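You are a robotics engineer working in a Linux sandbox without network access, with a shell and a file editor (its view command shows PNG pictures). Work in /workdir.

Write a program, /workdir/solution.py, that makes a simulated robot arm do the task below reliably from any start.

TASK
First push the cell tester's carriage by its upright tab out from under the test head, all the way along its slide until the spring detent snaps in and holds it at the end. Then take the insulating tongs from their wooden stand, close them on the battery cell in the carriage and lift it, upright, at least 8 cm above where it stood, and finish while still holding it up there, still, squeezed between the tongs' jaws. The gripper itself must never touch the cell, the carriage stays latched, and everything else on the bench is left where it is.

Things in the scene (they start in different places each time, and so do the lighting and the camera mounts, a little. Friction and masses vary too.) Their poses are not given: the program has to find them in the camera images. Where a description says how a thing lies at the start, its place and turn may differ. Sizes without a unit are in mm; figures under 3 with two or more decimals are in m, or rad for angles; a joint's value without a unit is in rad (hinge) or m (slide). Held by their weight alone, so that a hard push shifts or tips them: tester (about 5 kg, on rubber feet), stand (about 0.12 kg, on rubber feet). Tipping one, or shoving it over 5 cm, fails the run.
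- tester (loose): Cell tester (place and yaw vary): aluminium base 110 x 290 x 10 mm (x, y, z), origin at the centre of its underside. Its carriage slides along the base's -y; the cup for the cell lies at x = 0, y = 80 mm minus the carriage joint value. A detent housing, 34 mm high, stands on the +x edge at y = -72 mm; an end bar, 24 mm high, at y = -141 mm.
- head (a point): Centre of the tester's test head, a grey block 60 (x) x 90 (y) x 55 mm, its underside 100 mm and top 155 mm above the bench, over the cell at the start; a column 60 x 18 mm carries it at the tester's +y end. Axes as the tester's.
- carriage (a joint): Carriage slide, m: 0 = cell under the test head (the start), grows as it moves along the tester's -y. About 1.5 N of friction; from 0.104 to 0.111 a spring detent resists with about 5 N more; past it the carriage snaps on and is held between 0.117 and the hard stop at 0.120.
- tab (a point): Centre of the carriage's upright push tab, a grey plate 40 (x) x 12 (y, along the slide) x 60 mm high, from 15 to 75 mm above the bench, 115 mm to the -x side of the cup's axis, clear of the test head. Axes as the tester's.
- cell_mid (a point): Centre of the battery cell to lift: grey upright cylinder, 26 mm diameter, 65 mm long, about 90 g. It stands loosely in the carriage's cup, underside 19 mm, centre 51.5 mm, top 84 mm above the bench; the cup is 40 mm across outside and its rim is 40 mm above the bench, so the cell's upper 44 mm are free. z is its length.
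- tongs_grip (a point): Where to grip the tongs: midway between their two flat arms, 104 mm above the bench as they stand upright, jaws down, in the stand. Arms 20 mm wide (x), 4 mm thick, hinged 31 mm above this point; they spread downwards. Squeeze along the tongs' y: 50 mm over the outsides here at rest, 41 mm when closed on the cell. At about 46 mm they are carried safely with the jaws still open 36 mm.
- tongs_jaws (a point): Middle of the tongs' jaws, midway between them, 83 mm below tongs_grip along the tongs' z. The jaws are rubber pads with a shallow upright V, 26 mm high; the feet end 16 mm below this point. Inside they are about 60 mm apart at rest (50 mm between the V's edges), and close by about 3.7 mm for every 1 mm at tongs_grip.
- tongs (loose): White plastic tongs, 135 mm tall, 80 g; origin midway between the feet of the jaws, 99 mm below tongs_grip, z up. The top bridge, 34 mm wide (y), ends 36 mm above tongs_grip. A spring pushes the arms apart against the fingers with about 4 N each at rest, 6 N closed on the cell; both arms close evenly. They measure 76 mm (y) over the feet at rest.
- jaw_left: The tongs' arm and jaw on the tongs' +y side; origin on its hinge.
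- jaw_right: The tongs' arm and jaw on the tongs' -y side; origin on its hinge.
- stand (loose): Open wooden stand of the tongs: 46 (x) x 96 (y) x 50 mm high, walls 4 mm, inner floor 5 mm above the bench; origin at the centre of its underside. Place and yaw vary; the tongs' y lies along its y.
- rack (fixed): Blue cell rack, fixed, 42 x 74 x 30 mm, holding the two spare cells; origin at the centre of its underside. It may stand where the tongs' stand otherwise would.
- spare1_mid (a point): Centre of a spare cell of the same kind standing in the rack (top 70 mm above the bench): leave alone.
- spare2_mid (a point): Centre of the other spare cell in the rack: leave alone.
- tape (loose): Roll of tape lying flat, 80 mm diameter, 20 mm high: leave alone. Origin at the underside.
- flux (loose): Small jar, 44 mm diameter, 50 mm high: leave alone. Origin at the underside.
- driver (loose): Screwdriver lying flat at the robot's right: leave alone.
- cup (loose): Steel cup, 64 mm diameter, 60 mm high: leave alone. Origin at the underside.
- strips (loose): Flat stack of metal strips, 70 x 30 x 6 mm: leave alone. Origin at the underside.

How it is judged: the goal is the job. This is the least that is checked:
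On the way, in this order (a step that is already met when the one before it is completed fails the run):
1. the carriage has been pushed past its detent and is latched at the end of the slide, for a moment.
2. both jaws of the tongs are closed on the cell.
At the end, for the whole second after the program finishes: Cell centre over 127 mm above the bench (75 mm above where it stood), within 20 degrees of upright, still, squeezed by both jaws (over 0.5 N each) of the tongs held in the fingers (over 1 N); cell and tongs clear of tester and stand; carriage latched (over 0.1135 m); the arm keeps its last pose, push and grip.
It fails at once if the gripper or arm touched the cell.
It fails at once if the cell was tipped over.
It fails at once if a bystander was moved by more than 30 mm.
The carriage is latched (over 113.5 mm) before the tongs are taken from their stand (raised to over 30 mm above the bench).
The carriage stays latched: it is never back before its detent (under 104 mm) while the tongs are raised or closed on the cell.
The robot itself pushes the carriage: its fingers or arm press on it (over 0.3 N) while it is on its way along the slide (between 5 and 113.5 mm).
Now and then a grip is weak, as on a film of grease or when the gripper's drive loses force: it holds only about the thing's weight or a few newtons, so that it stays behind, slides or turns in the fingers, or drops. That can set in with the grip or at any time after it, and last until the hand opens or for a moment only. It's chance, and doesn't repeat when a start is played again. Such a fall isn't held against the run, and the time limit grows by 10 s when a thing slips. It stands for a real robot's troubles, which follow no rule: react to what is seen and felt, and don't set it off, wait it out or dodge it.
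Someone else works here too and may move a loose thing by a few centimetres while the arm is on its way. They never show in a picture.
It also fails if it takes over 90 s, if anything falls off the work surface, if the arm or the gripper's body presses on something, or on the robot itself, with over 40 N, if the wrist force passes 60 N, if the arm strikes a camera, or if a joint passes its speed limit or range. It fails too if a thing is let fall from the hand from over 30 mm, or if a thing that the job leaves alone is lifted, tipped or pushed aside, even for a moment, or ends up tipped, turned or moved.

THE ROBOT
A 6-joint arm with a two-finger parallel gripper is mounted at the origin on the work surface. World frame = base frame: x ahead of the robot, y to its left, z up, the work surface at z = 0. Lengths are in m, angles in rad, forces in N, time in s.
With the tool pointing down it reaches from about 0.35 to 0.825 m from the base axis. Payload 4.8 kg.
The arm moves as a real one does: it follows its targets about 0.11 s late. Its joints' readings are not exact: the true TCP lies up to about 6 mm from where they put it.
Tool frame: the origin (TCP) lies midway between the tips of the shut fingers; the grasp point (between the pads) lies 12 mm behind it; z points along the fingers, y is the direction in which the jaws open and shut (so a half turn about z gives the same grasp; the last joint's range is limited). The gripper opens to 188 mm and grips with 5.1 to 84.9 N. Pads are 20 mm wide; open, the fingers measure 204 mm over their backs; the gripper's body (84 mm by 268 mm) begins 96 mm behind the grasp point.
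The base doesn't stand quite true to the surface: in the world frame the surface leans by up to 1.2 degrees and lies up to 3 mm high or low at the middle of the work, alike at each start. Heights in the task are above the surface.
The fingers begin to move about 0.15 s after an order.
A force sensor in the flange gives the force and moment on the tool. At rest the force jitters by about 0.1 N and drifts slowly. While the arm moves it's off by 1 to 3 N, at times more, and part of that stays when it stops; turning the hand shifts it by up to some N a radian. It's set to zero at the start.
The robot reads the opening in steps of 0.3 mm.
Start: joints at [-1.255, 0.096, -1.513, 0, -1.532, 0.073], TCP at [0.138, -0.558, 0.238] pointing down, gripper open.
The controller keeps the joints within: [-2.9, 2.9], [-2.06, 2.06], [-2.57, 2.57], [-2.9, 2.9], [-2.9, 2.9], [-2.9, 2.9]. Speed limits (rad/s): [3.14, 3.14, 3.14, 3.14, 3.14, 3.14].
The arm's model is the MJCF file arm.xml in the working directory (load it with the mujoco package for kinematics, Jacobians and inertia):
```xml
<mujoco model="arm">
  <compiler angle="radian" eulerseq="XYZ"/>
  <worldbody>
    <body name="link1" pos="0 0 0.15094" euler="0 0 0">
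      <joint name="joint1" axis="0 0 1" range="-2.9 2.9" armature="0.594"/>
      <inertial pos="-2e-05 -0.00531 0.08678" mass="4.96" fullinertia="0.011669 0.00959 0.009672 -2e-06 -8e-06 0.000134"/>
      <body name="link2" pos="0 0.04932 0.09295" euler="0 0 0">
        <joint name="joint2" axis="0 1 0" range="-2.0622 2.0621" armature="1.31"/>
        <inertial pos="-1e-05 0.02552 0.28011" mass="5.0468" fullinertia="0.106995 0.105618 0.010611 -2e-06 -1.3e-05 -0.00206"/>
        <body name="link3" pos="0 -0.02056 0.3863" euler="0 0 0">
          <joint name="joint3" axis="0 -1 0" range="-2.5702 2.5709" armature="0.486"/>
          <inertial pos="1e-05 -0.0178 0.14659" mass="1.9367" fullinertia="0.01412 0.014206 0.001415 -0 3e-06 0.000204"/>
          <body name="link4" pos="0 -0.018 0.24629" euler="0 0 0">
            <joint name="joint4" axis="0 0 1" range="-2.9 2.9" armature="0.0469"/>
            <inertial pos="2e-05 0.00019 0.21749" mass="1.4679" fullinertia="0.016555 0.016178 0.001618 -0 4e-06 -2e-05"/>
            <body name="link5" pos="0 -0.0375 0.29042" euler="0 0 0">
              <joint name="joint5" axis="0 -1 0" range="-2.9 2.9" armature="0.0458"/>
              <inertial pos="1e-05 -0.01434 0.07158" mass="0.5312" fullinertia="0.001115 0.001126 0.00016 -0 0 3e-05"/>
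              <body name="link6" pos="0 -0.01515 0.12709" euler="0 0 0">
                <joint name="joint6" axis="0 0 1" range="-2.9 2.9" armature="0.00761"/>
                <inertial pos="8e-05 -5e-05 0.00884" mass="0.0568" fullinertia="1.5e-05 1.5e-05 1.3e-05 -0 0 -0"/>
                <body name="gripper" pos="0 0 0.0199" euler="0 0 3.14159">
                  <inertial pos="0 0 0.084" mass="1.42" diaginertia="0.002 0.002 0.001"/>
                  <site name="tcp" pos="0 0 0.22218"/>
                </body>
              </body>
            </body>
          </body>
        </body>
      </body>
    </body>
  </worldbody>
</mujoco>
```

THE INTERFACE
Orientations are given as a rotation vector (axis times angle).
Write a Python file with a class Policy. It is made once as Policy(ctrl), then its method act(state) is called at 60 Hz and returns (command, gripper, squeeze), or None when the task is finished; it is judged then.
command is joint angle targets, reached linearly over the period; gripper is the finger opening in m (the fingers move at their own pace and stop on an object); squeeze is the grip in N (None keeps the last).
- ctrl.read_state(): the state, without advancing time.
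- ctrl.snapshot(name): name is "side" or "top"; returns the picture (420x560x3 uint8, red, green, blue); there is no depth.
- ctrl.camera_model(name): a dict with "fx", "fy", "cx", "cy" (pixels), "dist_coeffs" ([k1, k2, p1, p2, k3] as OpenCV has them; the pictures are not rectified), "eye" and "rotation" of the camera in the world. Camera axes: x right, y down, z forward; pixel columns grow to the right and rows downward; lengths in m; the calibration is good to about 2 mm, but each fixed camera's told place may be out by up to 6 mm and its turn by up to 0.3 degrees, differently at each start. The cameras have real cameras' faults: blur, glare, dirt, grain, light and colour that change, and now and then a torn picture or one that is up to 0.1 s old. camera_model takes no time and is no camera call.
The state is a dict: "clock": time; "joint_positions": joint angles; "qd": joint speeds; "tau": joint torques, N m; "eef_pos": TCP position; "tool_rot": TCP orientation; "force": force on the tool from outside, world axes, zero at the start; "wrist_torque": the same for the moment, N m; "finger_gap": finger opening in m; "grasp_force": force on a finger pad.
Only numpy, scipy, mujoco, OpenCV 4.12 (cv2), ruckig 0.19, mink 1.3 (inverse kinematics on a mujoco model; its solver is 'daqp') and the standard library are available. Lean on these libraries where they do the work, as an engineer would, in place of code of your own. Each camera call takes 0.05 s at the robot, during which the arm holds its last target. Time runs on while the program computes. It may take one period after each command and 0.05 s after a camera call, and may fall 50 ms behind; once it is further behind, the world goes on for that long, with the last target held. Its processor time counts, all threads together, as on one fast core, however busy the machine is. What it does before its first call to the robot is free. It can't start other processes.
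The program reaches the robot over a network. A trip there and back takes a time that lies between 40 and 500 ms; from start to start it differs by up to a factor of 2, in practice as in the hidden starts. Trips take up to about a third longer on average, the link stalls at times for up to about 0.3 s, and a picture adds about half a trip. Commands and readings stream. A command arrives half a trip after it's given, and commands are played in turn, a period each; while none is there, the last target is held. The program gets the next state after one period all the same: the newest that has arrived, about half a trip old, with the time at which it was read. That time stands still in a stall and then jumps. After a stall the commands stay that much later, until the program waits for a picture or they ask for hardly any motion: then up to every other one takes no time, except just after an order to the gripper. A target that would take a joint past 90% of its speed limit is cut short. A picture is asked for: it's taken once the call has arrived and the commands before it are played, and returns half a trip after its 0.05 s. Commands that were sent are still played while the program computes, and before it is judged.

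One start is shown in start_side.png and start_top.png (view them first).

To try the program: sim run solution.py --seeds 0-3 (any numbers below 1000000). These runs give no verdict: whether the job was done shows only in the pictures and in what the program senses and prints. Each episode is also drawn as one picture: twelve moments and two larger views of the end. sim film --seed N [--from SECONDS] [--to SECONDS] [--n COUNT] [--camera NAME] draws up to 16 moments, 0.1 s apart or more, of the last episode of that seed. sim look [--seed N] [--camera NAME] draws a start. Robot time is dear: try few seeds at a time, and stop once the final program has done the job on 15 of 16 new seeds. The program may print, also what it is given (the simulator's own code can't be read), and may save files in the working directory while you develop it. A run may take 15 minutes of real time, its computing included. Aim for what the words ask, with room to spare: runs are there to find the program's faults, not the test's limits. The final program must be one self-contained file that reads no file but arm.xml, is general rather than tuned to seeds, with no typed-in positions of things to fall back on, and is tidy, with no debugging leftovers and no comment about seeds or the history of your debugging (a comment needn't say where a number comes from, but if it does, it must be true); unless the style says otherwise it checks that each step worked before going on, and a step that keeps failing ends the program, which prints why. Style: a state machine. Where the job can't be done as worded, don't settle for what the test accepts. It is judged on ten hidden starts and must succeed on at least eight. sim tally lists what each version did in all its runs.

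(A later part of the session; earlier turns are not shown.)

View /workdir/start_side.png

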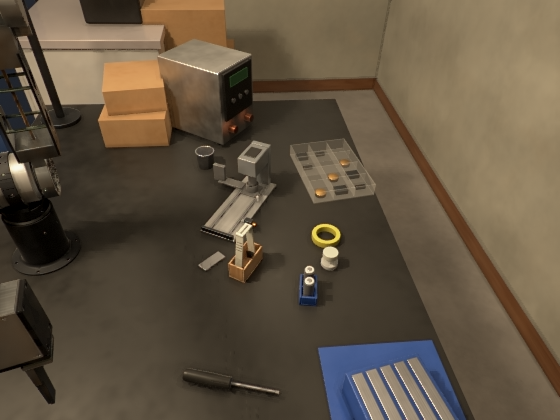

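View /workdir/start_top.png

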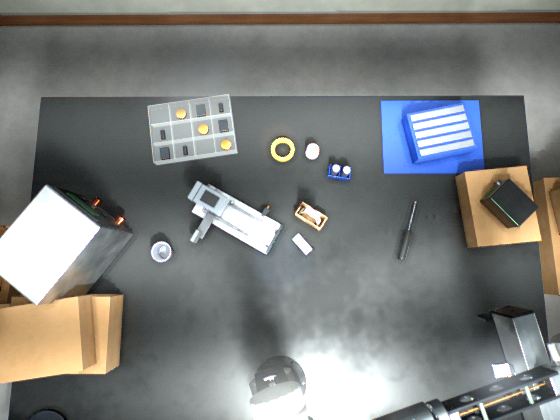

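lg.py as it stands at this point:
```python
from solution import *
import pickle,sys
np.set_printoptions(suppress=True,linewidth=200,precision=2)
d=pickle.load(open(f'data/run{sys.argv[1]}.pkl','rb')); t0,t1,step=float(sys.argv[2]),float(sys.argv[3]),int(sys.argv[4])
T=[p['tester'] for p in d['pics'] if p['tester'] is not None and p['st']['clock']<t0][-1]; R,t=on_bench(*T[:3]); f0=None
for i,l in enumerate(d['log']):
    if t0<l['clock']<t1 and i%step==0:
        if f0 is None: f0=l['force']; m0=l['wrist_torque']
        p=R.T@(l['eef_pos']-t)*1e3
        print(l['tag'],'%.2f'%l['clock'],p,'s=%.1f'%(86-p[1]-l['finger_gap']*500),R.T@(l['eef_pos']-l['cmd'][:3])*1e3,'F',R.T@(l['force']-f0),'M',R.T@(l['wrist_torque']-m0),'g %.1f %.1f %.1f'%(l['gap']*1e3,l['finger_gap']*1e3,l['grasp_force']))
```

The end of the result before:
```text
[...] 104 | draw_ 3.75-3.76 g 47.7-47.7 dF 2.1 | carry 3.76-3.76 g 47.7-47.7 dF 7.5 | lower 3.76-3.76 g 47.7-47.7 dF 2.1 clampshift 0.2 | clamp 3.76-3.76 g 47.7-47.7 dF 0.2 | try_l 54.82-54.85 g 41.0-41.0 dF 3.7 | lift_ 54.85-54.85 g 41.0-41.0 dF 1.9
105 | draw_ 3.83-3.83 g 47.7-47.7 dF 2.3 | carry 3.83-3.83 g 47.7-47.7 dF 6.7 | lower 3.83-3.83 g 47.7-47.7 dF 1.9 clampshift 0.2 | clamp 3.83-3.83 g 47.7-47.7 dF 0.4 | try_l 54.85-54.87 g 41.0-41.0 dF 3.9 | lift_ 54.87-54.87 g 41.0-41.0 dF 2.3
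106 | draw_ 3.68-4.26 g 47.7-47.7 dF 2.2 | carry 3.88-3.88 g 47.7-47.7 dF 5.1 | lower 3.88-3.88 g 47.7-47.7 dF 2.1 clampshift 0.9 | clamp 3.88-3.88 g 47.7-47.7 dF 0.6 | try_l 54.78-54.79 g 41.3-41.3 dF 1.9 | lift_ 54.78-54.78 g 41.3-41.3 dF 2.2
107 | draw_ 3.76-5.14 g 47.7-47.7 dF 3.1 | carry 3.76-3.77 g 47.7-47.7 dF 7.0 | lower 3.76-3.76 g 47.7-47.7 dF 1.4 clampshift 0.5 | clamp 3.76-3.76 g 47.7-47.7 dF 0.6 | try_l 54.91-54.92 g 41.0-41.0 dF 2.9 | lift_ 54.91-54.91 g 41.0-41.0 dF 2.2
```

```bash
cd /workdir; python lg.py 103 29.5 33 4 | awk '{$3="";$4="";$5="";$6="";print}' | cut -c1-170; python lg.py 103 40 42 5 | cut -c1-190;  python ov.py 103 107 102; grep -A30 "^seed 103: ran" /tmp/o_dev | grep stand_
```

View /workdir/z.png

```text
reach_tongs 29.54     [-0.13 0.01 0.25] F [0. 0. 0.] M [0. 0. 0.] g 120.0 120.0 0.0
reach_tongs 29.61     [ 0.01 -0.09 0.14] F [ 0.12 -0.01 -0.47] M [-0.01 -0.01 0.01] g 120.0 120.0 0.0
reach_tongs 29.68     [ 0.06 -0.13 0.15] F [ 0.29 -0.01 -0.13] M [ 0. -0.01 0.01] g 120.0 120.0 0.0
reach_tongs 29.74     [ 0.05 -0.14 0.15] F [ 0.22 -0.12 0.16] M [-0.01 -0. 0.01] g 120.0 120.0 0.0
grip_tongs 30.15     [ 0.06 -0.15 0.14] F [ 0.51 -0.04 -0.03] M [-0.01 -0. 0.01] g 119.5 120.0 0.0
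grip_tongs 30.22     [ 0.11 -0.25 0.14] F [-0.12 0.08 -0.27] M [-0. -0. 0.] g 116.1 120.0 0.0
grip_tongs 30.28     [ 0.19 -0.46 0.13] F [ 0.04 0.05 -0.17] M [-0. -0.01 0.01] g 109.2 120.0 0.0
grip_tongs 30.35     [ 0.29 -0.7 0.14] F [ 0.21 0.24 -0.22] M [-0. -0. 0.01] g 101.2 120.0 0.0
grip_tongs 30.42     [ 0.27 -0.81 -0.03] F [-0.25 0.19 -0.26] M [0.01 0.01 0. ] g 93.2 120.0 0.0
grip_tongs 30.48     [ 0.1 -0.83 -0.36] F [ 0.23 0.18 -0.25] M [-0.01 0. 0.01] g 85.2 119.4 0.0
grip_tongs 30.55     [-0.03 -0.89 -0.63] F [ 0.42 -0.35 0.09] M [-0.02 -0.01 0.02] g 77.2 116.2 0.0
grip_tongs 30.62     [-0.18 -0.87 -0.95] F [ 0.26 -0. -0.26] M [-0.01 -0.01 0.01] g 70.2 110.1 0.0
grip_tongs 30.68     [-0.4 -0.76 -1.28] F [0.46 0.09 0.02] M [-0.01 -0.01 0.01] g 66.6 102.7 0.0
grip_tongs 30.75     s=572.9 [-0.66 -0.57 -1.6 ] F [ 0.98 0.05 -0.03] M [-0.01 -0.02 0.02] g 66.0 94.7 0.0
grip_tongs 30.82     [-0.89 -0.35 -1.89] F [ 0.4 -0.11 -0.14] M [-0.01 -0.02 0.02] g 65.2 86.7 0.0
grip_tongs 30.88     [-1.1 -0.18 -1.84] F [ 0.33 0. -0.19] M [ 0.02 -0.01 0.02] g 63.5 79.0 0.0
grip_tongs 30.95     [-1.02 -0.27 -1.37] F [ 0.23 -0.37 -0.31] M [0.01 0.01 0.01] g 61.9 72.0 0.0
grip_tongs 31.02     [-0.84 -0.33 -0.96] F [ 0.41 0.08 -0.05] M [ 0.1 -0.04 0.01] g 60.2 67.8 0.3
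grip_tongs 31.08     [-1.57 0.16 -0.65] F [-0.13 0.04 0.25] M [-0. -0.01 0.01] g 58.6 66.6 0.1
grip_tongs 31.15     [-2.06 0.6 -0.43] F [ 0.4 0.35 -0.28] M [ 0.05 -0.03 0.01] g 57.0 65.3 0.1
grip_tongs 31.22     [-1.78 0.52 -0.22] F [0.54 0.73 1.03] M [ 0.25 -0.09 0.02] g 55.3 64.0 0.5
grip_tongs 31.28     [-1.52 0.35 0.05] F [0.55 1.38 2.04] M [ 0.42 -0.06 0.01] g 53.7 62.1 0.9
grip_tongs 31.35     [-1.24 0.19 0.09] F [0.06 1.98 1.5 ] M [ 0.41 -0.05 0.02] g 52.0 60.5 0.9
grip_tongs 31.42     [-1.01 -0.11 0.09] F [0.01 1.74 1.67] M [ 0.38 -0. 0.02] g 50.4 58.9 0.9
grip_tongs 31.48     [-0.86 -0.02 0.12] F [0.32 1.62 1.81] M [ 0.44 -0. 0.02] g 48.7 57.3 0.9
grip_tongs 31.55     [-0.57 -0.01 0.14] F [0.18 1.74 1.56] M [0.42 0.01 0.01] g 47.5 55.7 0.9
grip_tongs 31.62     [-0.38 -0.03 0.06] F [-0.11 1.38 0.27] M [0.2 0.02 0.01] g 47.5 54.1 0.2
grip_tongs 31.68     [-0.15 -0.74 0.02] F [-0.29 -1.21 -0.86] M [-0.11 0.04 0.02] g 47.5 52.5 3.1
grip_tongs 31.75     [-0.03 -0.5 -0.06] F [ 0.55 0.26 -0.82] M [ 0.03 -0.02 0.01] g 47.5 50.9 3.6
grip_tongs 31.82     [-0.06 -0.55 -0.03] F [ 0.45 0.27 -0.65] M [ 0.03 -0.04 0.01] g 47.5 49.3 5.4
grip_tongs 31.88     [-0.04 -0.49 -0.03] F [ 0.15 0.12 -1.06] M [-0.01 0. 0.01] g 47.5 48.0 5.5
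grip_tongs 31.95     [ 0.04 -0.42 -0.03] F [ 0.25 0.41 -1.22] M [ 0.01 -0.01 0.01] g 47.5 47.7 6.5
grip_tongs 32.02     [ 0.11 -0.36 -0.02] F [ 0.1 0.05 -1.05] M [-0.03 0.01 0.01] g 47.5 47.7 5.5
draw_tongs 32.08     [ 0.25 -0.15 -0.13] F [ 0.39 -0.03 -1.15] M [ 0.02 -0.01 0.01] g 47.5 47.7 5.6
draw_tongs 32.15     [ 0.29 -0.15 -0.81] F [ 0.25 -0.38 -0.76] M [-0.01 -0.02 0.02] g 47.5 47.7 5.6
draw_tongs 32.22     [ 0.27 -0.13 -2.86] F [ 0.29 0.08 -1.11] M [-0.01 -0.01 0.01] g 47.5 47.7 5.6
draw_tongs 32.28     [ 0.28 -0.13 -5.79] F [ 0.31 -0.01 -1. ] M [-0.01 -0.01 0.01] g 47.5 47.7 5.6
draw_tongs 32.35     [ 0.28 -0.12 -8.83] F [ 0.52 0.06 -1.18] M [-0.01 -0.01 0.01] g 47.5 47.7 5.6
draw_tongs 32.42     [ 0.25 -0.08 -10.69] F [ 0.25 -0.39 -1.49] M [-0.03 -0.03 0.01] g 47.5 47.7 5.6
draw_tongs 32.48     [ -0.37 0.44 -10.53] F [ 0.34 0.09 -1.32] M [-0.03 -0.03 0. ] g 47.5 47.7 5.6
draw_tongs 32.55     [-1.62 1.46 -8.52] F [-0.2 -0.13 -2.02] M [-0. 0. 0.01] g 47.5 47.7 5.6
draw_tongs 32.62     [-1.47 1.28 -5.18] F [ 0.25 0.02 -0.64] M [ 0. -0.02 0.02] g 47.5 47.7 5.6
draw_tongs 32.68     [-0.85 0.73 -2.49] F [ 0.15 -0.63 -1. ] M [-0.01 -0.01 0. ] g 47.5 47.7 5.6
draw_tongs 32.75     [-0.56 0.48 -1.23] F [ 0.93 -0.06 -1.16] M [-0.01 -0.01 0.02] g 47.5 47.7 5.6
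draw_tongs 32.82     [-0.46 0.41 -0.81] F [ 0.59 0.37 -1.69] M [ 0.01 -0.01 0.01] g 47.5 47.7 5.6
draw_tongs 32.88     [-0.38 0.33 -0.58] F [ 0.37 -0.05 -1.71] M [0.01 0.01 0.01] g 47.5 47.7 5.6
draw_tongs 32.95     s=595.6 [-0.27 0.23 -0.4 ] F [ 0.29 0.43 -1.69] M [ 0.01 -0. 0.01] g 47.5 47.7 5.6
lower_tongs 40.02 [  0.63 -39.64 142.6 ] s=101.8 [-0.08  0.36 11.89] F [0. 0. 0.] M [0. 0. 0.] g 47.5 47.7 5.6
lower_tongs 40.11 [  0.61 -39.57 138.23] s=101.7 [-0.1   0.43  8.71] F [ 0.15 -0.83 -0.12] M [ 0.01  0.02 -0.01] g 47.5 47.7 5.6
lower_tongs 40.19 [  0.53 -39.53 134.08] s=101.7 [-0.18  0.47  4.67] F [ 0.29 -1.54 -0.29] M [0.01 0.01 0.01] g 47.5 47.7 5.6
lower_tongs 40.27 [  0.41 -39.52 130.98] s=101.7 [-0.3   0.48  1.57] F [-0.57 -0.94 -1.97] M [0.04 0.03 0.  ] g 47.5 47.7 5.6
lower_tongs 40.36 [  0.52 -39.7  129.72] s=101.9 [-0.19  0.3   0.31] F [-0.09 -1.39 -0.97] M [-0.01  0.02 -0.01] g 47.5 47.7 5.6
lower_tongs 40.44 [  0.67 -39.66 129.57] s=101.8 [-0.04  0.34  0.15] F [ 0.1  -1.13 -0.78] M [-0.02  0.02 -0.01] g 47.5 47.7 5.6
clamp_cell 40.52 [  0.72 -39.62 129.55] s=101.8 [0.   0.38 0.14] F [-0.13 -1.04 -0.53] M [ 0.    0.04 -0.01] g 47.5 47.7 5.6
clamp_cell 40.61 [  0.74 -39.61 129.57] s=101.8 [0.02 0.39 0.16] F [ 0.05 -1.39 -0.57] M [ 0.01  0.03 -0.02] g 45.1 47.7 5.6
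clamp_cell 40.69 [  0.72 -39.62 129.55] s=101.8 [0.01 0.38 0.14] F [-0.46 -1.62 -0.7 ] M [-0.    0.03 -0.02] g 42.6 47.7 5.6
clamp_cell 40.77 [  0.74 -39.64 129.56] s=101.8 [0.02 0.36 0.15] F [-0.4  -1.29 -1.03] M [-0.01  0.03 -0.02] g 40.2 47.7 5.6
clamp_cell 40.86 [  0.73 -39.64 129.56] s=102.0 [0.01 0.36 0.15] F [-0.61 -1.12 -0.55] M [-0.    0.03 -0.01] g 37.8 47.4 6.0
clamp_cell 40.94 [  0.71 -39.64 129.54] s=102.9 [0.   0.36 0.13] F [-0.68 -1.09 -1.15] M [-0.06  0.05 -0.01] g 35.3 45.4 7.6
clamp_cell 41.02 [  0.72 -39.65 129.55] s=104.1 [0.01 0.35 0.14] F [ 0.1  -1.48 -0.32] M [-0.06  0.04 -0.02] g 32.9 43.2 8.4
clamp_cell 41.11 [  0.72 -39.7  129.6 ] s=105.2 [0.   0.3  0.19] F [-0.6  -1.55 -0.33] M [-0.05  0.13 -0.02] g 30.5 41.0 43.6
clamp_cell 41.19 [  0.74 -39.67 129.59] s=105.2 [0.03 0.33 0.18] F [-0.25 -1.42 -0.25] M [-0.03  0.08 -0.02] g 30.0 41.0 54.9
try_lift 41.27 [  0.73 -39.67 129.58] s=105.2 [0.02 0.33 0.14] F [-0.38 -1.43 -0.29] M [-0.04  0.07 -0.01] g 30.0 41.0 54.9
try_lift 41.36 [  0.75 -39.66 129.61] s=105.2 [ 0.04  0.34 -1.08] F [-0.25 -1.64 -0.19] M [-0.05  0.07 -0.01] g 30.0 41.0 54.9
try_lift 41.44 [  0.73 -39.67 129.58] s=105.2 [ 0.02  0.33 -5.19] F [-0.2  -1.45 -0.1 ] M [-0.05  0.07 -0.01] g 30.0 41.0 54.9
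try_lift 41.52 [  0.74 -39.66 129.59] s=105.2 [  0.03   0.34 -10.17] F [-0.32 -1.28 -0.41] M [-0.06  0.07 -0.02] g 30.0 41.0 54.9
try_lift 41.61 [  0.69 -39.68 129.6 ] s=105.2 [ -0.02   0.32 -13.29] F [ 0.12 -0.97 -0.56] M [ 0.01 -0.04 -0.01] g 30.0 41.0 54.9
try_lift 41.69 [ -0.19 -40.2  129.91] s=105.7 [ -0.9  -0.2 -13.5] F [ 1.03 -0.94 -2.53] M [ 0.03 -0.03 -0.  ] g 30.0 41.0 54.9
try_lift 41.77 [ -1.73 -40.97 133.43] s=106.5 [-2.44 -0.97 -9.99] F [ 0.33 -1.38 -2.42] M [-0.02 -0.07 -0.01] g 30.0 41.0 54.9
try_lift 41.86 [ -1.04 -40.77 137.81] s=106.3 [-1.75 -0.77 -5.6 ] F [-0.47 -1.31 -1.23] M [ 0.01  0.01 -0.  ] g 30.0 41.0 54.9
try_lift 41.94 [ -0.35 -40.57 140.21] s=106.1 [-1.06 -0.57 -3.2 ] F [-0.08 -0.86 -1.33] M [ 0.02  0.02 -0.  ] g 30.0 41.0 54.9
     27.9 s, reach_tongs:   [stand_parts] d=-2.2 0.4 1.7 | -0.6 -4.5 22.3 0.8 s=0.73
     30.0 s, reach_tongs:   [stand_parts] d=0.1 -0.0 4.0 | -1.6 -3.0 19.3 0.1 s=0.76
```

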